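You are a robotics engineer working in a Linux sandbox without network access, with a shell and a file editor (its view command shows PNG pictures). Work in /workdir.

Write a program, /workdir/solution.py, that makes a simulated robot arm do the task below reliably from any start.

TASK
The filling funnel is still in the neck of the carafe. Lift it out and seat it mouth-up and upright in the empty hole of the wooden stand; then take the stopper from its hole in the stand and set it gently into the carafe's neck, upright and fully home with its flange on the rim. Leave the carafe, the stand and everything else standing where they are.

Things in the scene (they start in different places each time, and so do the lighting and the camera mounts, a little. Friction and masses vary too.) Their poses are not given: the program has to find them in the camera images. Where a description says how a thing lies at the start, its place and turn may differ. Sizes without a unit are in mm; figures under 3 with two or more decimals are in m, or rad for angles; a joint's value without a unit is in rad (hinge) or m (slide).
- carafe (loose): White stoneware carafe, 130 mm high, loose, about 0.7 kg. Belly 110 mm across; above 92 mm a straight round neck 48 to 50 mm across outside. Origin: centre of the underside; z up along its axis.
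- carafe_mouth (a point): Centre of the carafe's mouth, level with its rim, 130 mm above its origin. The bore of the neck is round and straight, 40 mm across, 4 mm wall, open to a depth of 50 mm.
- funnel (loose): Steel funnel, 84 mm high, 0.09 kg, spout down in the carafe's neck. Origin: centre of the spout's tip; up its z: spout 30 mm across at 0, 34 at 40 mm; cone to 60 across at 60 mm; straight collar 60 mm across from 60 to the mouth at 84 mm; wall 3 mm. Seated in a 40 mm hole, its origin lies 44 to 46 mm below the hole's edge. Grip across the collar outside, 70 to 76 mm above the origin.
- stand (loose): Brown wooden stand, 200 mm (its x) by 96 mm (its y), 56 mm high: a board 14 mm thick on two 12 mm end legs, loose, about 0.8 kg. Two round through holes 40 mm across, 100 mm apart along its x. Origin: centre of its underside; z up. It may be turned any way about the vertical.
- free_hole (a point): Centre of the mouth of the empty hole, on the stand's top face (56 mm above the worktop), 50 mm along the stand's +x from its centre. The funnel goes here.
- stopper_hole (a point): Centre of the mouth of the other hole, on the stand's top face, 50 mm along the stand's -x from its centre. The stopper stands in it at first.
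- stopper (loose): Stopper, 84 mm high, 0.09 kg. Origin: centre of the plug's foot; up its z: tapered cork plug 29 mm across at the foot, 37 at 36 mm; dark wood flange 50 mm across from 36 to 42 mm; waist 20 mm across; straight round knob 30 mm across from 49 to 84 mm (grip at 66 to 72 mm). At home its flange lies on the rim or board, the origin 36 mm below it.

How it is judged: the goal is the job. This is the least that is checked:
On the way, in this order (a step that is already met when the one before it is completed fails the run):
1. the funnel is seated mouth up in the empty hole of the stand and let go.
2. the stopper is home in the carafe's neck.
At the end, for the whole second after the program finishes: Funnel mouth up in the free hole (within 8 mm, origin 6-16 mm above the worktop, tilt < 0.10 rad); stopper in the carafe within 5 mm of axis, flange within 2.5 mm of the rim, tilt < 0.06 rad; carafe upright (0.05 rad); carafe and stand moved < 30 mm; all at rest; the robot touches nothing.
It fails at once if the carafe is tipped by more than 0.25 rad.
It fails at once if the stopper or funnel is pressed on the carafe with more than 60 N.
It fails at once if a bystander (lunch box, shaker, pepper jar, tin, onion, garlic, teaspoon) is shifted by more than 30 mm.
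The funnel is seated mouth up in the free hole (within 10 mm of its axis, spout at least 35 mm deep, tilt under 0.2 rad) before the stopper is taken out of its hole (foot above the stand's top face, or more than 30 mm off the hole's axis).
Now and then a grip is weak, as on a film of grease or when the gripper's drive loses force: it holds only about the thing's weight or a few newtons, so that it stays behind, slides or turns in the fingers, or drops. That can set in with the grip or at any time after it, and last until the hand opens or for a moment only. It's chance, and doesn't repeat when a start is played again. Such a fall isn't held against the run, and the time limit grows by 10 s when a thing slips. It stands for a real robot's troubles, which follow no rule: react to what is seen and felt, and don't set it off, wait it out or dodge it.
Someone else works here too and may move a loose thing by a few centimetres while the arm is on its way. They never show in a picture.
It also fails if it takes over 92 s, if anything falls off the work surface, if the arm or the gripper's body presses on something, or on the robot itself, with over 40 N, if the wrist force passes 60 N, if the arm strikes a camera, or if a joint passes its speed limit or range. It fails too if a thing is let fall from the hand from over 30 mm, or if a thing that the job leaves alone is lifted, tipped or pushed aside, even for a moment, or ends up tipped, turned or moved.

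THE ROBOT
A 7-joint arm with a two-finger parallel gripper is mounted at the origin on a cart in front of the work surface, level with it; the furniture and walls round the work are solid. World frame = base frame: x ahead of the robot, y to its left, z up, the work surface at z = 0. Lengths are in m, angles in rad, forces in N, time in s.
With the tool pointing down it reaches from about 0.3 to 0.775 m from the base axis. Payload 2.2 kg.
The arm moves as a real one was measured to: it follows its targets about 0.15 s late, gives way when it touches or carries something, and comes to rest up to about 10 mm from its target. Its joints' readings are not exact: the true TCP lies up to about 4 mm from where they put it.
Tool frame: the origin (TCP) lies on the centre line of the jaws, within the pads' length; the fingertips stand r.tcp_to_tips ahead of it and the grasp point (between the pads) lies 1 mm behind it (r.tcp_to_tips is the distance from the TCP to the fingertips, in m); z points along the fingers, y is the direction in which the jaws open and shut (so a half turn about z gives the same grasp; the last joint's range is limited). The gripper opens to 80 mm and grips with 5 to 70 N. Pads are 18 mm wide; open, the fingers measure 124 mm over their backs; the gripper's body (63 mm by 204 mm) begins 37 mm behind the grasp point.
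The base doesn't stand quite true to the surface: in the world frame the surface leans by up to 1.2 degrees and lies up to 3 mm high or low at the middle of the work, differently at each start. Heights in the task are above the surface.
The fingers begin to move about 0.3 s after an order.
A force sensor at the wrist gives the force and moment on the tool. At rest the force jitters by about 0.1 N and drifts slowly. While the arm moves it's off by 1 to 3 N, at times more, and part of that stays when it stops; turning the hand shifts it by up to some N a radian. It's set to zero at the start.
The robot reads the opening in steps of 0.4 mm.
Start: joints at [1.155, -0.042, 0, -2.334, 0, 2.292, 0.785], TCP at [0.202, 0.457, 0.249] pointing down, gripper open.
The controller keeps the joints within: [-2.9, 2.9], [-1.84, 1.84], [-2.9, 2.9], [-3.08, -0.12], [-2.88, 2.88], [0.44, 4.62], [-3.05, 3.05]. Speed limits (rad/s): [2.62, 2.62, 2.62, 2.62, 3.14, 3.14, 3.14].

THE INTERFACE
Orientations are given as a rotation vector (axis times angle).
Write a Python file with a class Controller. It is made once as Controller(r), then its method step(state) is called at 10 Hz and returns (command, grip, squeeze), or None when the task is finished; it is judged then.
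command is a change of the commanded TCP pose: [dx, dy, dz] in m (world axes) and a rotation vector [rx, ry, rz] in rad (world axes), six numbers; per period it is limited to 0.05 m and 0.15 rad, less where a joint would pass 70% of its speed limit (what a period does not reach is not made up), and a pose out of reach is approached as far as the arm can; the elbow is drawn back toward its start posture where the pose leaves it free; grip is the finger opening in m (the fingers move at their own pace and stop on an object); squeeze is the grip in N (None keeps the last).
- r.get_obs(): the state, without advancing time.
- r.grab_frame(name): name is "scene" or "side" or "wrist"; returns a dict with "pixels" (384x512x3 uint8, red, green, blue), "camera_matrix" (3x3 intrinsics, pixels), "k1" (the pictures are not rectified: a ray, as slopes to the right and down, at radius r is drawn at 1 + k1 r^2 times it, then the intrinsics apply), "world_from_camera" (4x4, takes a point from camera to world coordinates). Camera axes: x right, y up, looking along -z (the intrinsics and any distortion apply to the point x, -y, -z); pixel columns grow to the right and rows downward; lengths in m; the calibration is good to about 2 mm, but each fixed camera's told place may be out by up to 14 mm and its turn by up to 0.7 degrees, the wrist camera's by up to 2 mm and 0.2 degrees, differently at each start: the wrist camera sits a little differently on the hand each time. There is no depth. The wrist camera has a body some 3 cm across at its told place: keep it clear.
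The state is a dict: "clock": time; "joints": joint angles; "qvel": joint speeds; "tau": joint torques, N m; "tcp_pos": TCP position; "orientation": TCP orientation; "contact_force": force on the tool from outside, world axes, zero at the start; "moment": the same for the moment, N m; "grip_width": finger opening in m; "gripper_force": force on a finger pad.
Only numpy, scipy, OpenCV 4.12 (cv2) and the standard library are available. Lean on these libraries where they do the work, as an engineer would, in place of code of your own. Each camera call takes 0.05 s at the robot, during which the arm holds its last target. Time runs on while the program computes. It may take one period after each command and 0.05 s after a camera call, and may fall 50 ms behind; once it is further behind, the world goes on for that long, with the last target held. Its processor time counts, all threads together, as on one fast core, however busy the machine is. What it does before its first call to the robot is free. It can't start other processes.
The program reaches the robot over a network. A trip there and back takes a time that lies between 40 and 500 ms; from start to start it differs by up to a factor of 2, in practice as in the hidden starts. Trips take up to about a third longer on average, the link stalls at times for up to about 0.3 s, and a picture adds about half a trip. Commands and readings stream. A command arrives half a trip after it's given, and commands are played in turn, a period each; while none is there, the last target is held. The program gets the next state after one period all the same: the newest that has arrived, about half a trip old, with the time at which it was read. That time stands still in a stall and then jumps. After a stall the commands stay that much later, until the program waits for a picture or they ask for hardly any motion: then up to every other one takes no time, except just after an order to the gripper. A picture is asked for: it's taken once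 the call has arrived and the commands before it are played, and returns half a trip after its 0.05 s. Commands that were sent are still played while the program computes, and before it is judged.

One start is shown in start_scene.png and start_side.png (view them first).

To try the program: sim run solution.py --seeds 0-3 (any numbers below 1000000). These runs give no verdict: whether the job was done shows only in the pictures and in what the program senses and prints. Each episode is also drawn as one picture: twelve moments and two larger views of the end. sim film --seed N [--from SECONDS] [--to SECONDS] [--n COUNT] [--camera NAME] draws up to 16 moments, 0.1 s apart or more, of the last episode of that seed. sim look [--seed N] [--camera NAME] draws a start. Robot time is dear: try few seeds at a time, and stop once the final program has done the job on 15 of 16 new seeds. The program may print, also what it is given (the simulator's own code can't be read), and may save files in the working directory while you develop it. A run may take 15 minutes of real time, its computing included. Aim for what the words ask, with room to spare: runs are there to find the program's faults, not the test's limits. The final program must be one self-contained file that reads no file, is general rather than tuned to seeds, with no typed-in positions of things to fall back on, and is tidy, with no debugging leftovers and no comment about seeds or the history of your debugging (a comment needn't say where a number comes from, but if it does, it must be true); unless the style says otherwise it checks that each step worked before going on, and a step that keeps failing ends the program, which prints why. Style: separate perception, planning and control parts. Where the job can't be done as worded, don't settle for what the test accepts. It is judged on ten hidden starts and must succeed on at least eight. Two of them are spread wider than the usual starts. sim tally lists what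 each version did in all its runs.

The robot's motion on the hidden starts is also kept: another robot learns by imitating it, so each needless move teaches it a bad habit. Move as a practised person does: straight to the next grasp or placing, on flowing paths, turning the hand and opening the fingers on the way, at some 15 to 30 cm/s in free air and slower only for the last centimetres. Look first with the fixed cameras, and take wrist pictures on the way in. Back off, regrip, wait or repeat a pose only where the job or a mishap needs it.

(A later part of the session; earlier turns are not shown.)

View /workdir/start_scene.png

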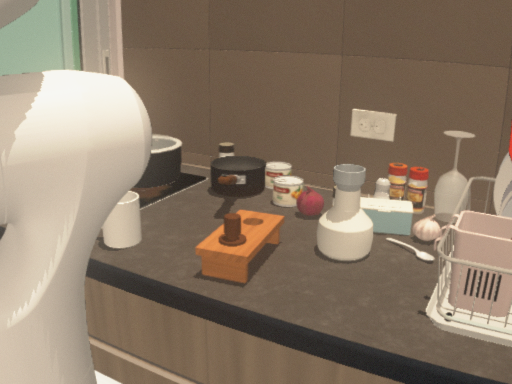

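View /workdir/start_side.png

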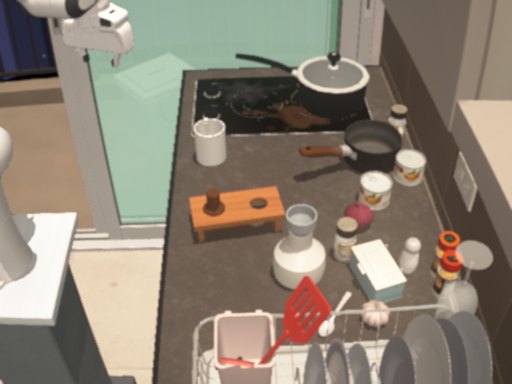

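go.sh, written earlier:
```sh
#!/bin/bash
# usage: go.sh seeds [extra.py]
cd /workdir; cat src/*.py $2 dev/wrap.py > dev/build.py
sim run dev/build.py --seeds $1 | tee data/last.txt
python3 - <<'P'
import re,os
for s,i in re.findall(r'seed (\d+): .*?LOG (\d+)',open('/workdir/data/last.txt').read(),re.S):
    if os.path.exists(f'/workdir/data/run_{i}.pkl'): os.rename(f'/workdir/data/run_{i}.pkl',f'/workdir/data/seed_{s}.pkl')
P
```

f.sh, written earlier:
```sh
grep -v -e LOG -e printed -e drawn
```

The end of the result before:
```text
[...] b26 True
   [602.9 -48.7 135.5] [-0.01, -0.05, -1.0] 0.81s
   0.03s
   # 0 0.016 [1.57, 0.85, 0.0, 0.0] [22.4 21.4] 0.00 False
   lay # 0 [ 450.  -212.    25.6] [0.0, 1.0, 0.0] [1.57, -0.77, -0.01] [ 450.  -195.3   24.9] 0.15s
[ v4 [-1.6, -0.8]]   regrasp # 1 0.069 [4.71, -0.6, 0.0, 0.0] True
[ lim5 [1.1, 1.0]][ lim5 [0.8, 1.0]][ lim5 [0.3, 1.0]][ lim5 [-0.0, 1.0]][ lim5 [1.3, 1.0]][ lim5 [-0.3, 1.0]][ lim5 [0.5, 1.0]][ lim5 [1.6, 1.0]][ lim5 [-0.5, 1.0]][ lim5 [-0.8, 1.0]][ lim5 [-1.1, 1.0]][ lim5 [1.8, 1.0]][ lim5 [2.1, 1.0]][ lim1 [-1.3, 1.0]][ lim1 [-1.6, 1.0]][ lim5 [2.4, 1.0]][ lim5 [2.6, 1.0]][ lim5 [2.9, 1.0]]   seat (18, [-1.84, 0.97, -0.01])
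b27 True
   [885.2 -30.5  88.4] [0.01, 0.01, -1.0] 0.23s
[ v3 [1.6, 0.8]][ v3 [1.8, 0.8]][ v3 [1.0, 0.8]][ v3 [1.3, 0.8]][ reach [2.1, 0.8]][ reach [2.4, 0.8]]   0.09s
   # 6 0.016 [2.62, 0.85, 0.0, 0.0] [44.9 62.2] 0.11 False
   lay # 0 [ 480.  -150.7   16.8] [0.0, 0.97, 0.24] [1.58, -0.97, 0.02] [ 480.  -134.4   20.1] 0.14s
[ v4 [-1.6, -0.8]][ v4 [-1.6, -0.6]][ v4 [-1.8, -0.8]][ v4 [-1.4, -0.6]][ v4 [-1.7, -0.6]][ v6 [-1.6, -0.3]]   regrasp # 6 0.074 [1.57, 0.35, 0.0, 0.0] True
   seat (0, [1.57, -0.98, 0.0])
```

```bash
cd /workdir && PYTHONPATH=dev python3 - <<'E'
from ed import edit
edit('src/d_clutter.py',
('''        def was_bare(place):
            return self.doubt(place + level_shifts(20 * MM, 10 * MM) + 5 * MM * UP).mean() < 0.5

''','''        def plausible(middle):
            return 0.3 < np.hypot(*middle[:2]) < 0.85 and self.doubt(middle + level_shifts(8 * MM, 8 * MM)).mean() < 0.5

'''),
('''        for place in [*filter(was_bare, on_worktop)][:3] + on_stand[:3]:
            best = best_of([best, fit_resting(picture, alike, part, place, screens)])
''','''        for place in [place for place in on_worktop if plausible(place + 10 * MM * UP)][:3] + on_stand[:3]:
            fit = fit_resting(picture, alike, part, place, screens)
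            if plausible(carry(fit.pose, part.shape.centre)):
                best = best_of([best, fit])
'''),
("that lie on the stand, or where the worktop used to be bare.","that lie within reach, where there used to be nothing."))
edit('src/e_plan.py',
('''            options.append((sum(crowding(*hand, scene) for hand in hands) + yaw_cost(goal, present), rest, goal))
''','''            cost = sum(crowding(hand, opening, scene) + yaw_cost(hand, present) for hand, opening in hands)
            options.append((cost, rest, goal))
'''))
E
python3 dev/z.py;  dev/go.sh 24-27 dev/drop.py | sh dev/f.sh; sim tally | tail -2
```

```text
a22 True
   [571.2  68.9  14.8] [-0.96, -0.14, 0.24] 0.22s
[ v4 [3.6, 0.5]][ v6 [0.5, -0.5]][ v6 [0.4, -0.3]]   0.28s
   # 3 0.074 [-3.0, 0.35, 0.4, 0.0] [23.3  9.4] 0.03 True
[ v4 [1.6, -1.0]][ v4 [1.8, -1.0]][ v4 [1.3, -1.0]][ v4 [2.1, -1.0]]   seat (4, [1.05, -0.98, -0.0])
a21 True
   [605.8  95.4  20.6] [0.72, -0.65, 0.24] 0.47s
[ v3 [2.1, -0.5]][ reach [-1.1, 0.5]]   0.27s
   # 2 0.074 [2.41, -0.35, -0.2, 0.0] [20.4 19.6] 0.00 True
   seat (0, [1.57, 0.97, -0.0])
a20 True
   [634.1 -58.6  21.5] [0.98, -0.2, -0.07] 1.10s
[ v3 [3.2, -1.0]][ reach [3.5, -0.8]][ v3 [3.5, -1.0]][ reach [3.5, -0.6]][ v3 [0.4, 0.6]][ v3 [3.2, -0.8]][ v3 [3.1, -0.6]]   0.26s
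   # 7 0.016 [-0.2, -0.35, -0.2, -0.6] [13.6  6.3] 0.19 False
   lay # 0 [ 480.  -128.    24.6] [-0.0, -1.0, 0.0] [-1.57, -0.42, 0.0] [ 480.  -144.4   23.6] 0.18s
[ v6 [1.6, -0.6]][ v6 [1.6, -0.8]][ v6 [1.7, -0.6]][ v6 [1.4, -0.6]][ lim5 [1.6, -1.0]]   regrasp # 5 0.069 [-1.57, 0.6, 0.0, 0.0] True
[ v3 [1.6, -1.0]][ v6 [1.3, -1.0]][ v3 [1.8, -1.0]][ v6 [1.1, -1.0]][ v6 [0.8, -1.0]][ v3 [2.1, -1.0]][ v6 [0.5, -1.0]][ v3 [2.4, -1.0]][ v6 [0.3, -1.0]][ v0 [0.0, -1.0]][ v3 [2.6, -1.0]][ v4 [-0.3, -1.0]][ v3 [2.9, -1.0]][ v4 [-0.5, -1.0]][ v4 [-0.8, -1.0]][ v3 [3.1, -1.0]][ v3 [3.4, -1.0]][ lim6 [-1.1, -1.0]][ lim6 [-1.3, -1.0]][ v3 [3.6, -1.0]][ lim6 [-1.6, -1.0]][ lim6 [-1.9, -1.0]][ lim6 [-2.1, -1.0]][ lim6 [-2.4, -1.0]]   seat None
a23 True
   [502.3  99.   29.8] [-0.94, 0.29, -0.16] 0.31s
[ v4 [0.0, -1.0]][ v0 [0.0, -0.8]]   0.19s
   none
b24 True
   [526.9 106.5  17.6] [-0.93, -0.27, 0.26] 0.37s
   0.18s
   # 0 0.016 [0.29, 0.0, 0.2, 0.18] [21.3  7.4] 0.00 False
[ v6 [1.6, -0.0]][ v6 [1.6, -0.0]][ v6 [1.6, -0.0]][ v6 [1.6, -0.0]]   lay # 4 [ 575.3 -149.6   17.8] [-0.84, -0.49, 0.24] [0.52, -0.02, 0.0] [ 561.9 -157.4   20.7] 0.24s
[ v4 [0.5, -0.8]][ v4 [0.5, -0.6]]   regrasp # 2 0.074 [-2.62, 0.6, 0.0, 0.0] True
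   seat (0, [1.84, -0.73, -0.0])
b25 True
   [485.8  67.2  21.6] [-0.57, 0.82, 0.0] 1.18s
   0.20s
   # 0 0.016 [2.18, -0.35, 0.0, 0.0] [16.3 10. ] 0.00 False
   lay # 0 [593.6  49.   29.5] [0.87, 0.5, 0.0] [0.52, -0.35, 0.0] [607.8  57.2  28.6] 0.15s
[ v3 [3.7, -1.0]][ reach [3.7, -0.8]]   regrasp # 2 0.069 [3.67, -0.6, 0.0, 0.0] True
   seat (0, [1.6, 0.97, 0.03])
b26 True
   [602.9 -48.7 135.5] [-0.01, -0.05, -1.0] 0.75s
   0.03s
   # 0 0.016 [1.57, 0.85, 0.0, 0.0] [22.4 21.4] 0.00 False
[ v4 [-0.0, -0.8]][ v6 [3.1, -0.8]][ v6 [-1.6, -0.8]]   lay # 3 [ 471.  -206.4   25.6] [-0.5, 0.87, 0.0] [2.09, -0.77, -0.01] [ 462.7 -191.9   24.9] 0.21s
[ v4 [-1.0, -0.8]][ v2 [-1.0, -0.6]][ v4 [2.1, 0.6]][ v4 [2.2, 0.6]][ v4 [-0.9, -0.6]][ v4 [-1.0, -1.0]][ v4 [-0.8, -0.8]][ v4 [2.0, 0.6]][ v4 [-1.2, -0.6]][ v4 [-0.7, -0.8]][ v4 [-1.3, -0.8]][ v4 [-0.7, -0.6]][ v4 [-1.3, -1.0]][ v6 [1.8, 0.6]][ v6 [-1.3, -0.6]][ v4 [2.4, 0.6]][ v6 [1.9, 0.6]][ v4 [-1.2, -0.6]][ v4 [-0.6, -0.6]]   regrasp # 19 0.069 [2.09, 0.0, 0.0, 0.0] False
   seat (0, [0.41, -1.56, 2.47])
b27 True
   [ 742.3 -293.4   84.7] [-0.03, -0.02, -1.0] 0.48s
[ v3 [1.0, 0.8]]   0.04s
   # 1 0.016 [1.83, 0.85, 0.0, 0.0] [28.7 58.5] 1.02 False
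[ v4 [0.5, -1.0]][ v4 [-0.0, -1.0]]   lay # 2 [ 444.7 -160.4   16.8] [0.84, 0.49, 0.24] [0.51, -0.97, -0.03] [ 458.9 -152.2   20.1] 0.20s
   regrasp # 0 0.074 [3.67, -0.6, 0.0, 0.0] True
   seat (0, [1.05, 0.72, 0.0])
seed 24: ran (27.79 s, 4.69 s of it while the program computed)
  peaks (forces smoothed over 0.04 s; joint_speed as a share of its limit): {'wrist_N': 3.99, 'joint_speed': 0.32}
          relocate      0.87 [474. -10.  -4.] d [ 8.5 -2.  -3.6] ax [-0.01 -0.01  1.  ]
          locate_part   0.89 [473. -11.  82.] d [0.1 0.4 0.1] ax [-0.01 -0.02  1.  ]
      4.9 descend arrived end [-0.2 -0.4  6.1] worst in last 35mm 1.4 F [-0.2 -0.3 -1.1] yaw/lean [1.57 0.  ]
          held  [-0.  1. 70.] [-0.1  0.  -0.7] [-0.02 -0.01 -1.  ]
          relocate      0.77 [617. 128.   3.] d [ 8.  -2.7  2.5] ax [ 0. -0.  1.]
      9.7 descend touched end [-0.6 -0.1  3.7] worst in last 35mm 1.7 F [-1.2 -1.   1.1] yaw/lean [1.57 0.02]
          relocate      0.79 [616. 129.   3.] d [-1.5  0.8  0. ] ax [ 0. -0.  1.]
          locate_part   0.88 [589. 171.  13.] d [-0.4 -0.1 -0.7] ax [ 0. -0.  1.]
          locate_part   0.92 [643.  86.  22.] d [ 0.2 -0.4 -0.1] ax [-0.   -0.01  1.  ]
     13.4 descend arrived end [-1.  -0.1 -1.1] worst in last 35mm 2.4 F [ 0.2 -0.1 -0.1] yaw/lean [1.57 0.  ]
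    INJECT 0.03 0.1877590254614069
          held UNSEEN [ 0.  0. 67.] [0. 0. 0.] [-0.01 -0.   -1.  ]
          relocate      0.70 [473. -10.  -4.] d [-0.3 -0.  -0.1] ax [-0.01 -0.01  1.  ]
     16.8 descend stopped end [-0.1  1.5 83.3] worst in last 35mm 0.0 F [ 0.1 -0.5  0. ] yaw/lean [ 1.57 -0.  ]
     16.8 s: the stopper has dropped
          relocate      0.72 [616. 131.   2.] d [ 0.3  1.9 -0.2] ax [ 0. -0.  1.]
          relocate      0.77 [473. -11.  -5.] d [-0.4 -0.2 -1.2] ax [-0.01 -0.01  1.  ]
          locate_part   0.32 [472. -10.  85.] d [ 0.4  1.9 -3.9] ax [-0.01 -0.03  1.  ]
          locate_part   0.24 [641.  94.  16.] d [-1.9  5.3 -6.7] ax [-0.01 -0.04  1.  ]
          locate_part   0.60 [586. 172.  16.] d [-3.3 -0.4 -6.8] ax [ 0.01 -0.02  1.  ]
          fallen 0.53 [537.  38.  27.] [ 0.98  0.08 -0.19]
          fallen 0.00 [810.  -4.   7.] [-0.01 -0.06  1.  ]
          fallen 0.41 [525.  47.  75.] [0.99 0.11 0.01]
          fallen 0.00 [694.  58.  88.] [-0.91  0.42  0.03]
          fallen 0.00 [586. 163. 149.] [-0.02  0.03 -1.  ]
          relocate      0.68 [617. 130.   2.] d [ 0.4 -0.8  0.1] ax [ 0. -0.  1.]
          relocate      0.83 [473. -14.  -5.] d [ 0.3 -3.6  0.2] ax [-0.01 -0.01  1.  ]
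          locate_part   0.49 [473. -12.  84.] d [ 1.5  3.2 -5.3] ax [-0.04 -0.09  1.  ]
          locate_part   0.42 [646.  90.  17.] d [ 3.4  3.1 -5.4] ax [0.04 0.   1.  ]
          locate_part   0.37 [591. 174.  16.] d [ 0.8  2.3 -6.6] ax [0.01 0.   1.  ]
          fallen 0.35 [537.  33.  29.] [ 0.97  0.13 -0.2 ]
          fallen 0.40 [727. 227.  23.] [0.78 0.57 0.25]
          fallen 0.00 [827. -24.  -2.] [-0.06  0.04  1.  ]
          fallen 0.11 [695.  75.  67.] [-0.85  0.46  0.28]
          fallen 0.01 [597. 244.  85.] [-0.28 -0.93 -0.23]
          relocate      0.82 [617. 131.   3.] d [0.7 1.  0.2] ax [ 0. -0.  1.]
          relocate      0.63 [472. -10.  -5.] d [-1.3  4.7  0.2] ax [-0.01 -0.01  1.  ]
          locate_part   0.53 [477.  -6.  87.] d [ 6.4  5.  -2.1] ax [ 0.02 -0.03  1.  ]
          locate_part   0.29 [644.  94.  16.] d [ 0.1  6.4 -6.8] ax [ 0.02 -0.05  1.  ]
          locate_part   0.00 [591. 173.  23.] d [ 0.  0. -0.] ax [ 0. -0.  1.]
          fallen 0.52 [622.  46.  29.] [-0.97 -0.07 -0.25]
          fallen 0.00 [768.   5.  -3.] [ 0.01 -0.01  1.  ]
          fallen 0.19 [644.  88.  87.] [-0.79 -0.55 -0.27]
          fallen 0.00 [626.  79.  52.] [ 0.   -0.01  1.  ]
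          fallen 0.00 [603.  94.  52.] [-0.04  0.02  1.  ]
    Stopped: the stopper is nowhere to be seen.
seed 25: ran (44.53 s, 1.33 s of it while the program computed)
  peaks (forces smoothed over 0.04 s; joint_speed as a share of its limit): {'wrist_N': 5.56, 'joint_speed': 0.53}
          relocate      0.95 [514. 196.   1.] d [-7.5 -6.4  1. ] ax [0.01 0.01 1.  ]
          locate_part   0.92 [515. 196.  86.] d [-0.1  0.1  0.1] ax [0.02 0.01 1.  ]
      4.1 descend arrived end [-0.8 -0.9  4.4] worst in last 35mm 2.7 F [ 0.2  0.2 -0.3] yaw/lean [1.57 0.  ]
    INJECT 0.06 0.18378724589954162
      6.5 s: the funnel has dropped
          relocate      0.73 [ 509. -138.    0.] d [-0.9 -4.   0.2] ax [0. 0. 1.]
          relocate      0.00 [514. 196.   1.] d [0. 0. 0.] ax [0.01 0.01 1.  ]
          locate_part   0.00 [516. 197.  86.] d [ 0.  0. -0.] ax [0.01 0.01 1.  ]
          locate_part   0.33 [ 479. -180.    6.] d [-0.4 -2.3 -5.8] ax [-0.01  0.04  1.  ]
          locate_part   0.18 [549. -97.   4.] d [ 9.5  1.  -6.7] ax [-0.02 -0.04  1.  ]
          fallen 0.98 [535.  52.  20.] [0.28 0.93 0.22]
          locate_part   0.94 [539.  57.  14.] d [ 3.9  4.7 -6. ] ax [0.27 0.93 0.26]
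     14.2 descend arrived end [-0.7  0.3  6.3] worst in last 35mm 0.7 F [0.8 0.8 0.3] yaw/lean [-1.85  0.  ]
     14.9 s: moving the funnel to where it can be taken properly
     22.2 descend touched end [-0.1  0.3 15.1] worst in last 35mm 1.3 F [-0.  -0.1  1.3] yaw/lean [ 1.57 -0.03]
          locate_part   0.86 [660. 112.  12.] d [ 0.   1.6 -2.6] ax [-0.   -0.97  0.25]
     27.4 descend arrived end [-1.   0.3  3.3] worst in last 35mm 1.1 F [-0.5 -0.2  0.4] yaw/lean [ 1.57 -0.8 ]
          held  [38.  0. 61.] [ 1.  -0.1 -1.2] [-0.5  -0.01 -0.87]
          relocate      0.73 [ 509. -136.    6.] d [-0.6  2.7  5.6] ax [0.01 0.01 1.  ]
     33.1 descend touched end [ 0.6 -1.4  3.3] worst in last 35mm 1.3 F [-1.7  0.6  2.7] yaw/lean [1.58 0.53]
          relocate      0.81 [ 508. -136.    5.] d [-0.3 -0.4 -1.2] ax [0.01 0.01 1.  ]
          locate_part   0.83 [540. -96.  14.] d [ 1.  -0.3 -1.2] ax [0.   0.01 1.  ]
          locate_part   0.82 [ 478. -176.   25.] d [-0.1 -0.  -0. ] ax [0.02 0.01 1.  ]
     36.5 descend arrived end [-1.1  0.5 -1.4] worst in last 35mm 2.4 F [-0.3 -0.3 -0.1] yaw/lean [1.57 0.  ]
          held  [-2. -2. 68.] [-0.8 -0.4  0.6] [ 0.01  0.02 -1.  ]
          relocate      0.80 [514. 196.   1.] d [-0.6  0.4  0.2] ax [0.01 0.01 1.  ]
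     41.7 descend touched end [-0.8  0.1  5.1] worst in last 35mm 1.9 F [-1.2 -0.1  3.5] yaw/lean [1.57 0.  ]
          relocate      0.87 [514. 196.   1.] d [-0.2 -0.3  0.2] ax [0.01 0.01 1.  ]
          locate_part   0.88 [515. 197.  96.] d [-0.1  0.6  0.4] ax [ 0.01 -0.01  1.  ]
     43.1 s: done: the funnel is in the stand and the stopper is in the carafe
seed 26: ran (45.14 s, 3.43 s of it while the program computed)
  peaks (forces smoothed over 0.04 s; joint_speed as a share of its limit): {'wrist_N': 24.35, 'joint_speed': 0.41}
          relocate      0.93 [481. 116.  -4.] d [ 10.  -13.8  -3.6] ax [0.   0.01 1.  ]
          locate_part   0.91 [482. 117.  81.] d [ 0.1 -0.2  0.1] ax [0.   0.01 1.  ]
      4.1 descend arrived end [-0.5  0.1  4.9] worst in last 35mm 2.5 F [ 0.1  0.7 -0.5] yaw/lean [1.57 0.  ]
          held  [-0. -0. 68.] [ 1.9 -0.2 -2.4] [ 0.01  0.   -1.  ]
          relocate      0.74 [615. -46.  -1.] d [  8.5 -12.6  -1. ] ax [ 0. -0.  1.]
      8.5 descend touched end [ 0.2 -0.5  4.7] worst in last 35mm 1.4 F [-1.  -0.5  1.8] yaw/lean [ 1.57 -0.01]
          relocate      0.73 [616. -49.  -1.] d [ 0.5 -3.5  0.2] ax [ 0. -0.  1.]
          locate_part   0.72 [603.   0.   9.] d [-0.  1. -1.] ax [-0.   -0.02  1.  ]
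          locate_part   0.91 [629. -97.  19.] d [-0.   0.   0.1] ax [ 0. -0.  1.]
     11.5 descend arrived end [-0.3 -0.2  5.7] worst in last 35mm 1.8 F [ 0.  -0.4 -0.3] yaw/lean [1.57 0.  ]
    INJECT 0.03 0.02366382204183124
     13.8 s: the stopper has dropped
          relocate      0.86 [615. -46.   1.] d [-0.8  3.5  2. ] ax [-0.  0.  1.]
          relocate      0.75 [478. 120.  -3.] d [-3.4  3.5  0.8] ax [0.01 0.   1.  ]
          locate_part   0.50 [485. 116.  91.] d [ 6.3 -4.4 -0.3] ax [0.04 0.02 1.  ]
          locate_part   0.47 [ 636. -103.   15.] d [ 7.3 -9.1 -6.5] ax [-0.05  0.02  1.  ]
          locate_part   0.38 [600.   5.  14.] d [-1.3  2.6 -6.8] ax [0.03 0.04 1.  ]
          fallen 0.00 [849. 163.  -4.] [-0.04 -0.03  1.  ]
          fallen 0.61 [608. -54.  51.] [-0.09  0.04  1.  ]
          fallen 0.26 [592.  42.  91.] [-0.92 -0.39 -0.04]
          fallen 0.07 [606. -12. 101.] [-0.04  0.96 -0.29]
          locate_part   0.21 [631. -74.  45.] d [ 23.7 -20.3  -5.9] ax [-0.12  0.04  0.99]
          fallen 0.82 [441.   5.  11.] [ 0.54 -0.8   0.25]
     17.3 s: the stopper does not lie as expected
          locate_part   0.69 [441.  11.  12.] d [-0.9  5.8  0.8] ax [ 0.56 -0.79  0.26]
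          fallen 0.70 [440.  11.  12.] [ 0.56 -0.79  0.26]
          fallen 0.49 [695. 409.  28.] [-0.29  0.96 -0.03]
          fallen 0.00 [681. -48.  26.] [-0.31  0.95  0.  ]
          fallen 0.20 [556.   3.  80.] [ 0.29 -0.96 -0.01]
          fallen 0.22 [553. -29.  80.] [ 0.49 -0.87 -0.03]
     24.1 descend arrived end [-1.   1.   0.1] worst in last 35mm 3.1 F [-0.3  0.7 -0.5] yaw/lean [-0.72  0.3 ]
          held  [-60.  -0.  35.] [-3.1 -0.1 -2.4] [ 0.82  0.   -0.57]
          relocate      0.75 [480. 124.  -5.] d [ 2.2  4.3 -2. ] ax [ 0. -0.  1.]
     31.0 descend blocked end [ 3.1  3.5 37.5] worst in last 35mm 0.0 F [-3.5 -0.7 13.1] yaw/lean [ 1.57 -0.96]
          held  [-59.   0.  34.] [ 0.9  0.4 -1.1] [ 0.82  0.   -0.58]
     31.4 s: the stopper does not go in
          held  [-59.   0.  33.] [ 0.  -0.4 -0.6] [ 0.81  0.   -0.59]
          relocate      0.75 [484. 122.  -5.] d [ 3.7 -2.3 -0.2] ax [ 0. -0.  1.]
     34.3 descend blocked end [-0.4  2.9 36. ] worst in last 35mm 0.0 F [-1.5 -1.3  7.9] yaw/lean [ 1.57 -0.95]
          held  [-59.  -0.  34.] [ 0.  -0.   0.2] [ 0.81  0.   -0.59]
     34.5 s: the stopper does not go in
          held  [-59.  -0.  33.] [-0.1 -0.  -0.1] [ 0.81  0.   -0.59]
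          relocate      0.75 [485. 122.  -5.] d [ 1.   0.7 -0.1] ax [ 0. -0.  1.]
     37.4 descend blocked end [-1.3  2.8 36. ] worst in last 35mm 0.0 F [-4.9 -2.9 20.1] yaw/lean [ 1.57 -0.95]
          held  [-59.  -0.  33.] [-0.  -0.  -0.1] [ 0.81  0.   -0.59]
     37.6 s: the stopper does not go in
          held  [-59.  -0.  33.] [ 0.1 -0.   0.1] [ 0.81  0.   -0.59]
          relocate      0.76 [486. 124.  -5.] d [ 1.6  1.5 -0. ] ax [ 0. -0.  1.]
     40.4 descend blocked end [-1.3  2.9 36.1] worst in last 35mm 0.0 F [-5.3 -2.9 19.8] yaw/lean [ 1.57 -0.94]
          held  [-59.  -0.  33.] [-0.2 -0.  -0. ] [ 0.81  0.   -0.59]
     40.6 s: the stopper does not go in
          held  [-59.  -0.  33.] [ 0.1 -0.  -0. ] [ 0.81  0.   -0.59]
          relocate      0.71 [487. 125.  -5.] d [ 1.   0.9 -0.2] ax [ 0. -0.  1.]
     43.6 descend blocked end [-0.5  3.  36.2] worst in last 35mm 0.0 F [-1.7 -1.8  6.3] yaw/lean [ 1.57 -0.95]
          held  [-59.  -0.  33.] [-0.  -0.  -0.1] [ 0.81  0.   -0.58]
     43.8 s: the stopper does not go in
    Stopped: the stopper cannot be put into its hole.
seed 27: ran (16.87 s, 1.73 s of it while the program computed)
  peaks (forces smoothed over 0.04 s; joint_speed as a share of its limit): {'wrist_N': 3.1, 'joint_speed': 0.42}
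          relocate      0.84 [679. -86.   1.] d [ 4.6 -8.8  1.3] ax [-0.02 -0.01  1.  ]
          locate_part   0.82 [677. -87.  86.] d [ 0.1 -0.5 -0.1] ax [-0.02 -0.    1.  ]
      5.5 descend arrived end [-1.   0.6 -3. ] worst in last 35mm 1.9 F [-0.2  0.2  0. ] yaw/lean [1.57 0.  ]
    INJECT 0.06 0.11039641631187562
      7.7 s: the funnel has dropped
          relocate      0.90 [518.  96.   3.] d [ 2.8 -7.3  2.6] ax [-0. -0.  1.]
          relocate      0.83 [679. -83.   3.] d [0.2 2.3 1.6] ax [-0.01 -0.01  1.  ]
          locate_part   0.45 [672. -91.  93.] d [-4.6 -5.9  4.9] ax [-0.01  0.02  1.  ]
          locate_part   0.23 [472. 116.  13.] d [ 1.3  4.  -0.7] ax [-0.06  0.03  1.  ]
          locate_part   0.27 [572.  71.  19.] d [ 6.2 -8.6  5.3] ax [-0.02  0.01  1.  ]
          fallen 0.67 [684.  46.  20.] [0.88 0.38 0.28]
          fallen 0.66 [ 742. -293.   84.] [-0.03 -0.02 -1.  ]
          fallen 0.50 [ 662. -284.   12.] [-0.95 -0.19  0.26]
          locate_part   0.77 [682.  43.  19.] d [-1.8 -2.3 -1.7] ax [0.89 0.38 0.26]
     14.6 descend arrived end [-0.3 -1.1  5.1] worst in last 35mm 1.4 F [-0.2 -0.7 -0.1] yaw/lean [0.34 0.3 ]
    Stopped: there is no room or reach for the hand at the funnel's seat.
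4 run
version 12, dev/build.py: 4 runs, on seeds 24-27; peak wrist force 24 N, highest fall 105 mm, largest shift of a thing to be left alone 10 mm
The program as it stands hasn't run.
```

```bash
cd /workdir && for s in 24 25 26 27; do cp data/seed_$s.pkl data/drops/c$s.pkl; done; python3 -c "
import pickle,cv2,numpy as np
L=lambda s:pickle.load(open(f'data/drops/c{s}.pkl','rb'))['pics']
a,b=L(24),L(26);print(len(a),len(b))
ims=[cv2.resize(p[1]['pixels'][:,:,::-1],None,fx=1.3,fy=1.3) for p in (a[-3],a[-1],b[6],b[7],b[9],b[10])]
cv2.imwrite('pics/z1.png',np.vstack([np.hstack(ims[:3]),np.hstack(ims[3:])]))"; sim film --seed 26 --from 29 --to 32 --n 6 --camera side
```

View /workdir/pics/z1.png

```text
10 19
picture: /workdir/pics/part_2_26.png
```

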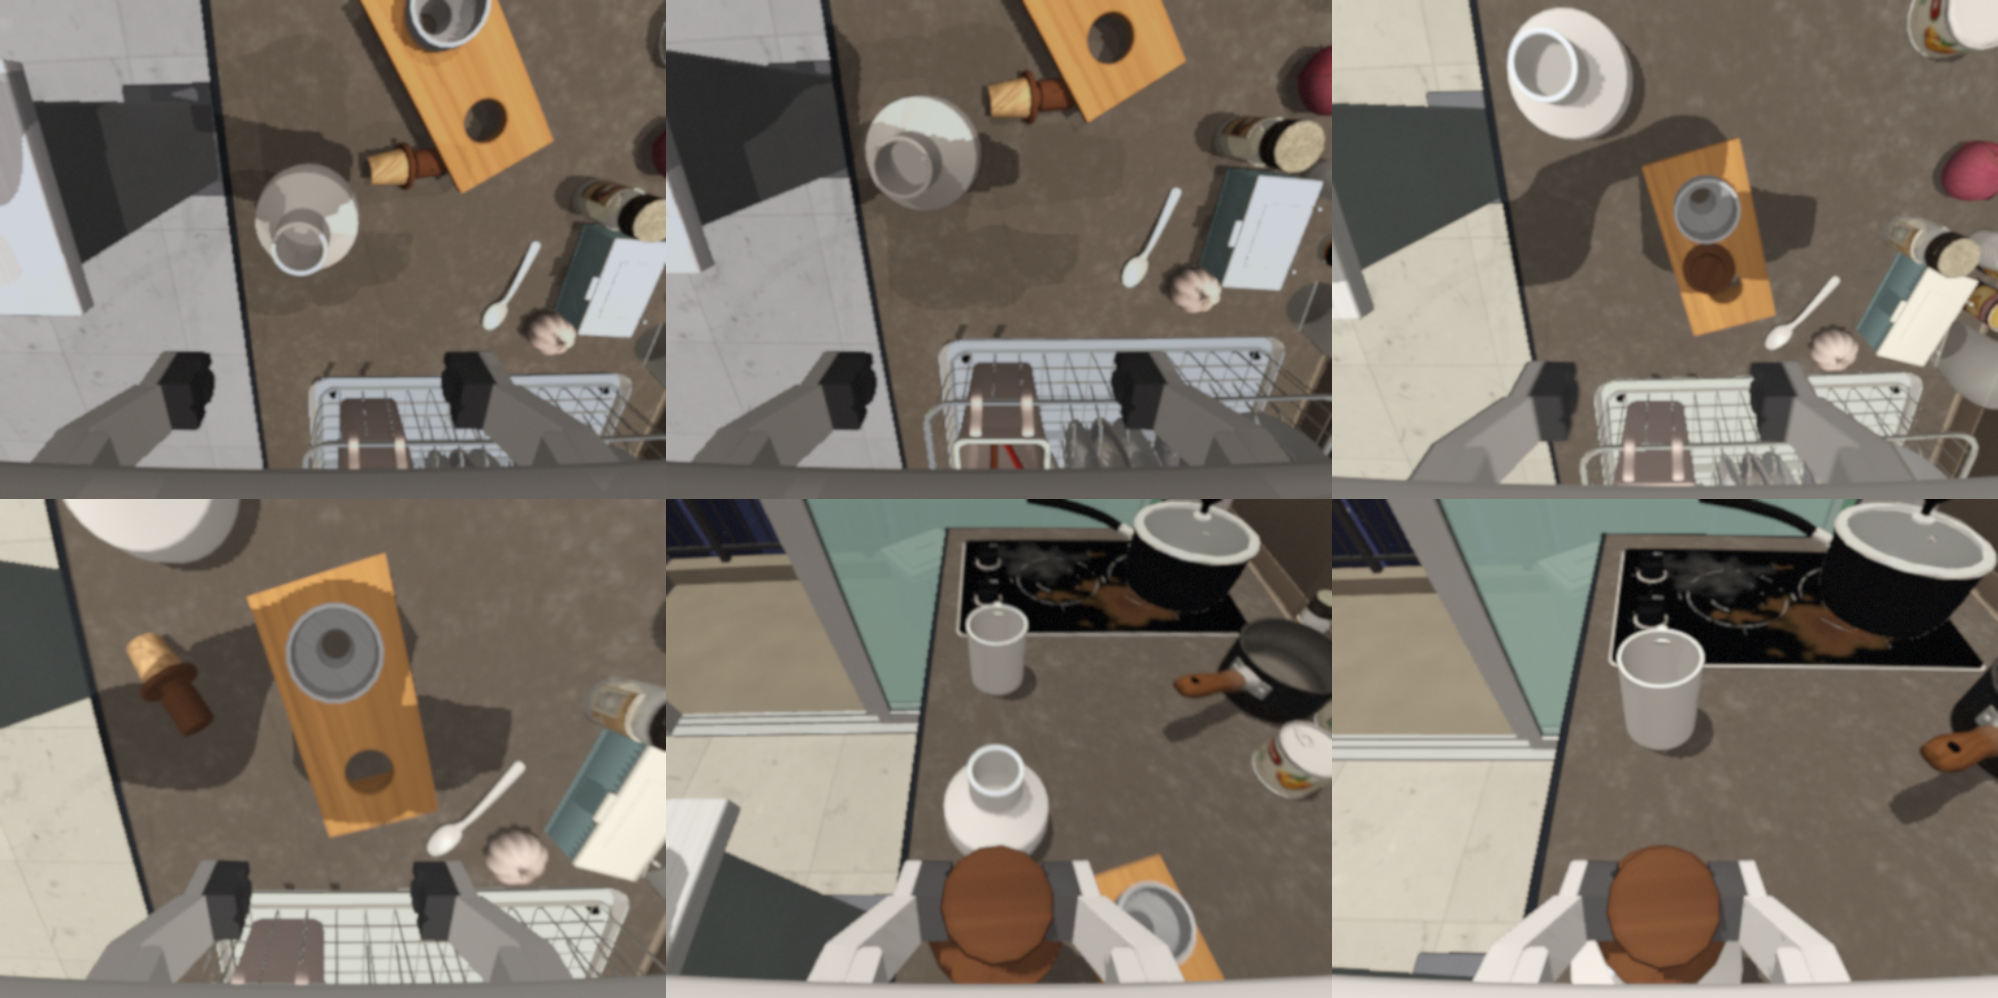

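```bash
cd /workdir && PYTHONPATH=dev python3 - <<'E'
from ed import edit
s=open('src/e_plan.py').read()
a=s.index('def laying_approaches');b=s.index('def lookouts')
s=s[:a]+'''def resting_approaches(part, hold, held, scene, present):
    """Ways of setting the held part down in the open for a better grasp, best first; the choice is its pose.

    It is stood upright if the grasp allows that, and laid on its side otherwise.
    """
    upright, options = can_stand(part, hold, held), []
    for spot, yaw, side in product(open_spots(scene, present[:3, 3], 8), ALL_YAWS[::2], (1,) if upright else (-1, 1)):
        rest = resting_pose(part.shape, spot, np.pi / 2 if upright else part.slopes[0], yaw + np.pi * (side < 0))
        goal = seating_pose(held, rest, yaw)
        regrasp = grasp_pose(rest, Grasp(part.hold, yaw, 0.0 if upright else 0.6 * side))
        hands = (goal, hold.opening), (regrasp, part.hold.opening)
        if tilt(goal) > np.pi - MOST_LEAN - 0.05 and all(has_room(*hand, scene) for hand in hands):
            cost = sum(crowding(*hand, scene) for hand in hands) + yaw_cost(goal, present)
            options.append((cost, rest, goal, regrasp))
    for _, rest, goal, regrasp in sorted(options, key=lambda option: option[0]):
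        path = plan_transit(present, raised(goal, 0.05), 0.19, CARRY_HEIGHT, 0.19)
        sequel = plan_descent(path[-1], goal, 0.0) + plan_transit(goal, regrasp, 0.16, CARRY_HEIGHT, 0.17)
        yield Approach(rest, path, sequel)


'''+s[b:]
open('src/e_plan.py','w').write(s)
edit('src/e_plan.py',
('''def joints_after(joints, path):
    """The joints at the end of a path, or None if it strains their range, speed or reach."""
''','''def can_follow(joints, path):
    """Whether the arm can follow a path without straining its joints' range and speed or its reach."""
'''),
('''            return None
    return joints
''','''            return False
    return True


# A choice made, the path to the place from which a picture is taken, and the motion foreseen after that.
Approach = namedtuple("Approach", "choice path sequel")


def first_reachable(joints, approaches):
    return next((way for way in approaches if can_follow(joints, way.path + way.sequel)), None)
'''),
('''def can_seat(part, grasp, held):
    return grasp.hold is part.hold and seating_lean(held) < 1.1
''','''def can_stand(part, hold, held):
    return hold is part.hold and seating_lean(held) < MOST_LEAN


def can_seat(part, hold, held):
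    return hold is part.hold and seating_lean(held) < SEATING_LEAN
'''),
("UPRIGHT = 0.5           # rad; a part tilted by less is taken from straight above\n","""UPRIGHT = 0.5           # rad; a part tilted by less is taken from straight above
SEATING_LEAN = 0.6      # rad; a hand that leans more does not see a hole well enough to find it
MOST_LEAN = 1.1         # rad
"""),
('''            costs[grasp] = (crowded + 0.7 * grasp.lean ** 2 + abs(grasp.roll) + 2 * abs(grasp.skew)
                            + (seating_lean(held) ** 2 if can_seat(part, grasp, held) else 2.0)
''','''            regrasps = 2 - can_stand(part, grasp.hold, held) - can_seat(part, grasp.hold, held)
            costs[grasp] = (crowded + regrasps + 0.7 * grasp.lean ** 2 + abs(grasp.roll) + 2 * abs(grasp.skew)
                            + 0.5 * min(seating_lean(held), MOST_LEAN) ** 2
'''),
('''"""(grasp, path to just above it, tool pose for it) for each way of taking the part, best first."""''','''"""Ways of taking the part, best first; the choice is the grasp."""'''),
('''        yield grasp, plan_transit(present, hover, clear, cruise, 0.0 if socket else 0.17), goal
''','''        path = plan_transit(present, hover, clear, cruise, 0.0 if socket else 0.17)
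        yield Approach(grasp, path, plan_descent(hover, goal, 0.0))
'''),
('''"""(yaw, path to above the seat, tool pose at it) for each way of seating the held part, best first."""''','''"""Ways of seating the held part, best first; the choice is the hand's yaw."""'''),
('''        yield yaw, plan_transit(present, look_pose(goal, look_height), clear, CARRY_HEIGHT), goal
''','''        look = look_pose(goal, look_height)
        yield Approach(yaw, plan_transit(present, look, clear, CARRY_HEIGHT), plan_descent(look, goal, 0.0))
'''))
edit('src/d_clutter.py',
('''        stand, alike = self.poses[BOARD], likeness(picture, self.tones[part])
''','''        def stands_out(T):
            ring = silhouette(picture, [(part.shape, T)], 10) & ~silhouette(picture, [(part.shape, T)], 3)
            return (alike * ~board)[ring].mean() < 0.4

        stand, alike = self.poses[BOARD], likeness(picture, self.tones[part])
        board = silhouette(picture, [(BOARD, stand)], 0)
'''),
('''        on_stand = colour_patches(picture, alike * silhouette(picture, [(BOARD, stand)], 0), part.shape,
                                  stand[2, 3] + Board.TOP)
''','''        on_stand = colour_patches(picture, alike * board, part.shape, stand[2, 3] + Board.TOP)
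'''),
('''            if plausible(carry(fit.pose, part.shape.centre)):
                best = best_of([best, fit])
''','''            if fit.support > best.support and plausible(carry(fit.pose, part.shape.centre)) and stands_out(fit.pose):
                best = fit
'''),
('''        if not self._accept(picture, part, fit):
''','''        if not self._accept(picture, part, fit, SEEN):
'''),
('''        return self._accept(picture, part, fit)
''','''        return self._accept(picture, part, fit, WORTH_A_LOOK)
'''),
('''    def _accept(self, picture, part, fit):
        if fit.support < SEEN:''','''    def _accept(self, picture, part, fit, least):
        if fit.support < least:'''),
('''            if fit.support < SEEN or np.linalg.norm((fallen.pose - fit.pose)[:2, 3]) > 15 * MM:
                fit = best_of([fit, fallen])
''','''            elsewhere = np.linalg.norm((fallen.pose - fit.pose)[:2, 3]) > 15 * MM
            if fit.support < SEEN or (elsewhere and fallen.support > fit.support):
                fit = fallen
'''))
edit('src/c_find.py',
('''# Support at which a fit needs no rival, at which it is believed, and at which it bears out what is expected:
SURE, SEEN, GLIMPSED = 0.72, 0.55, 0.35
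''','''
# Support that a fit needs:
SURE = 0.72          # to end a search
SEEN = 0.55          # to be acted on
WORTH_A_LOOK = 0.48  # to be looked at from closer by
GLIMPSED = 0.35      # to bear out what is expected anyway
'''))
s=open('src/g_task.py').read()
a=s.index('    def first_reachable');b=s.index('    def travel')
s=s[:a]+s[b:]
a=s.index('    def lay_down');b=s.index('    def lower(')
s=s[:a]+'''    def set_down(self, part, hold, held):
        """Put the held part down in the open, where it can be taken in a better way."""
        arm, scene = self.arm, self.scene
        self.report(f"setting the {part.name} down to take it afresh")
        scene.put(part)
        way = first_reachable(arm.joints, resting_approaches(part, hold, held, scene, arm.reference))
        if way is None:
            raise GiveUp(f"there is no place to set the {part.name} down")
        if (yield from arm.follow(way.path, lambda: not arm.holds(hold.width))):
            yield from self.lower(hold, raised(way.path[-1], -0.05), 30 * MM, slack=12 * MM)
            scene.put(part, None, way.choice)
        yield from self.release(hold)
        self.clear = 0.16

'''+s[b:]
open('src/g_task.py','w').write(s)
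edit('src/g_task.py',
("can_seat(part, grasp, held)","can_seat(part, grasp.hold, held)"),
("self.lay_down(","self.set_down("),
('''        choice, path = self.first_reachable(grasp_approaches(part, scene, arm.reference, self.clear),
                                            f"the {part.name}")
        hold = choice.hold
        yield from self.travel(path, hold.opening)
''','''        way = first_reachable(arm.joints, grasp_approaches(part, scene, arm.reference, self.clear))
        if way is None:
            raise GiveUp(f"there is no room or reach for the hand at the {part.name}")
        choice, hold = way.choice, way.choice.hold
        yield from self.travel(way.path, hold.opening)
'''),
('''        for _ in range(self.ATTEMPTS):
            options = seat_approaches(part, held, scene, arm.reference, self.clear, look_height)
            yaw, path = self.first_reachable(options, f"the {part.name}'s seat")
            if not (yield from arm.follow(path, slipping)):
''','''        for attempt in range(self.ATTEMPTS):
            ways = seat_approaches(part, held, scene, arm.reference, self.clear, look_height)
            way = first_reachable(arm.joints, ways) if can_seat(part, hold, held) else None
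            if seating_lean(held) > 0.15 and (way is None or attempt > 2):
                yield from self.set_down(part, hold, held)
                return
            if way is None:
                raise GiveUp(f"there is no room or reach for the hand at the {part.name}'s seat")
            if not (yield from arm.follow(way.path, slipping)):
'''),
("scene.seat(part.home), yaw)","scene.seat(part.home), way.choice)"))
edit('src/f_ctrl.py',
('''    @property
    def width(self):''','''    @property
    def joints(self):
        """The joints that go with the reference pose."""
        return self.drag.joints

    @property
    def width(self):'''))
s=open('dev/z.py').read()
a=s.index("    def first(");s=s[:a]+'''    def after(q,path):
        for T in path:q=track(q,T)[0]
        return q
    h=now;clear=0
    for it in range(4):
        t=time.time();w=first_reachable(q,grasp_approaches(part,sc,h,clear))
        if not w:print('   no grasp');break
        c=w.choice;T=sc.parts[part];h=w.sequel[-1];q=after(q,w.path+w.sequel);held=held_pose(T,c,h);sc.put(part);clear=.16
        print('   grasp',c.hold.height,np.round(c[1:],2).tolist(),'lean %.2f'%seating_lean(held),'%.2fs'%(time.time()-t));t=time.time()
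        w=can_seat(part,c.hold,held) and first_reachable(q,seat_approaches(part,held,sc,h,.16,part.depth+.042))
        if w:print('   seat',hand_angles(w.sequel[-1]).round(2).tolist());break
        w=first_reachable(q,resting_approaches(part,c.hold,held,sc,h))
        if not w:print('   no rest');break
        h=raised(w.path[-1],-.05);q=after(q,w.path+plan_descent(w.path[-1],h,0));T=w.choice;sc.put(part,None,T)
        print('   rest',T[:3,3]*1e3,T[:3,2].round(2).tolist(),hand_angles(h).round(2).tolist(),'%.2fs'%(time.time()-t))
'''
s=s.replace("('b27',-1,THE_FUNNEL))","('b27',-1,THE_FUNNEL),('c24',7,THE_STOPPER),('c25',4,THE_FUNNEL),('c26',7,THE_STOPPER),('c27',4,THE_FUNNEL))")
open('dev/z.py','w').write(s)
E
python3 dev/z.py
```

```text
a22 True
   [571.2  68.9  14.8] [-0.96, -0.14, 0.24] 0.23s
   grasp 0.074 [-3.0, 0.35, 0.4, 0.0] lean 0.98 0.28s
   rest [660.  -50.   -1.7] [0.0, 0.0, 1.0] [1.57, -0.98, -0.0] 0.19s
   grasp 0.074 [1.57, 0.0, 0.0, 0.0] lean 0.00 0.04s
   seat [1.57, 0.0, -0.0]
a21 True
   [605.8  95.4  20.6] [0.72, -0.65, 0.24] 0.49s
   grasp 0.074 [2.41, -0.35, -0.2, 0.0] lean 0.97 0.33s
   rest [450.  100.    2.8] [0.0, 0.0, 1.0] [1.57, 0.97, -0.0] 0.16s
   grasp 0.074 [1.57, 0.0, 0.0, 0.0] lean 0.00 0.04s
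   seat [1.57, 0.0, -0.0]
a20 True
   [634.1 -58.6  21.5] [0.98, -0.2, -0.07] 1.04s
   grasp 0.016 [-0.2, -0.35, -0.2, -0.6] lean 2.00 0.25s
   rest [ 480.  -128.    24.6] [-0.0, -1.0, 0.0] [-1.57, -0.42, 0.0] 0.22s
   grasp 0.069 [-1.57, 0.6, 0.0, 0.0] lean 0.97 0.41s
   rest [600.  280.    0.1] [0.0, 0.0, 1.0] [2.09, -0.97, -0.0] 0.41s
   grasp 0.069 [1.87, 0.0, 0.0, 0.0] lean 0.00 0.04s
   seat [1.57, 0.01, -0.01]
a23 True
   [502.3  99.   29.8] [-0.94, 0.29, -0.16] 0.32s
   no grasp
b24 True
   [526.9 106.5  17.6] [-0.93, -0.27, 0.26] 0.36s
   grasp 0.016 [0.29, 0.0, 0.2, 0.18] lean 1.30 0.19s
   rest [ 590.4 -134.7   17.8] [-0.49, -0.84, 0.24] [1.05, -0.02, -0.0] 0.25s
   grasp 0.074 [1.05, -0.8, 0.0, 0.0] lean 0.53 0.39s
   seat [1.57, 0.52, -0.0]
b25 True
   [485.8  67.2  21.6] [-0.57, 0.82, 0.0] 1.21s
   grasp 0.016 [2.18, -0.35, 0.0, 0.0] lean 1.92 0.21s
   rest [660.   28.   29.5] [0.0, 1.0, 0.0] [1.57, -0.35, -0.0] 0.16s
   grasp 0.069 [1.57, 0.6, 0.0, 0.0] lean 0.97 0.39s
   rest [630.  70.   5.] [0.0, 0.0, 1.0] [1.57, -0.97, 0.0] 0.18s
   grasp 0.069 [1.57, 0.0, 0.0, 0.0] lean 0.00 0.04s
   seat [1.57, -0.0, 0.02]
b26 True
   [602.9 -48.7 135.5] [-0.01, -0.05, -1.0] 0.79s
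   grasp 0.016 [1.57, 0.85, 0.0, 0.0] lean 2.34 0.03s
   rest [ 450.  -212.    25.6] [0.0, 1.0, 0.0] [1.57, -0.77, -0.01] 0.17s
   grasp 0.069 [4.71, -0.6, 0.0, 0.0] lean 0.97 0.41s
   no rest
b27 False
c24 True
   [537.3  38.8  25.3] [0.98, 0.05, -0.2] 1.02s
   grasp 0.016 [0.05, 0.0, 0.0, 0.6] lean 1.77 0.18s
   rest [ 459.  -236.4   24.8] [0.5, 0.87, 0.0] [1.05, -0.2, -0.0] 0.22s
   grasp 0.069 [1.05, 0.6, 0.0, 0.0] lean 0.97 0.37s
   rest [ 480.  -200.     0.3] [0.0, 0.0, 1.0] [1.05, -0.97, -0.0] 0.18s
   grasp 0.069 [1.12, 0.0, 0.0, 0.0] lean 0.00 0.04s
   seat [1.57, -0.01, -0.01]
c25 True
   [535.1  52.3  20. ] [0.28, 0.93, 0.22] 0.22s
   grasp 0.016 [4.42, 0.0, 0.0, 0.0] lean 1.35 0.27s
   rest [660.  110.7  14.8] [-0.0, -0.97, 0.24] [1.57, 0.02, -0.0] 0.20s
   grasp 0.074 [1.57, -0.8, 0.0, 0.0] lean 0.53 0.38s
   seat [1.57, 0.53, 0.0]
c26 True
   [440.9   5.   10. ] [0.55, -0.8, 0.25] 0.30s
   grasp 0.069 [-0.97, 0.35, 0.4, 0.0] lean 0.97 0.23s
   rest [ 450.  -170.    -1.1] [0.0, 0.0, 1.0] [1.57, -0.97, -0.0] 0.19s
   grasp 0.069 [1.57, 0.0, 0.0, 0.0] lean 0.00 0.04s
   seat [1.57, 0.01, 0.0]
c27 True
   [684.   45.6  20.5] [0.88, 0.38, 0.28] 0.51s
   grasp 0.074 [0.41, 0.35, -0.4, 0.18] lean 0.94 0.83s
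   no rest
```

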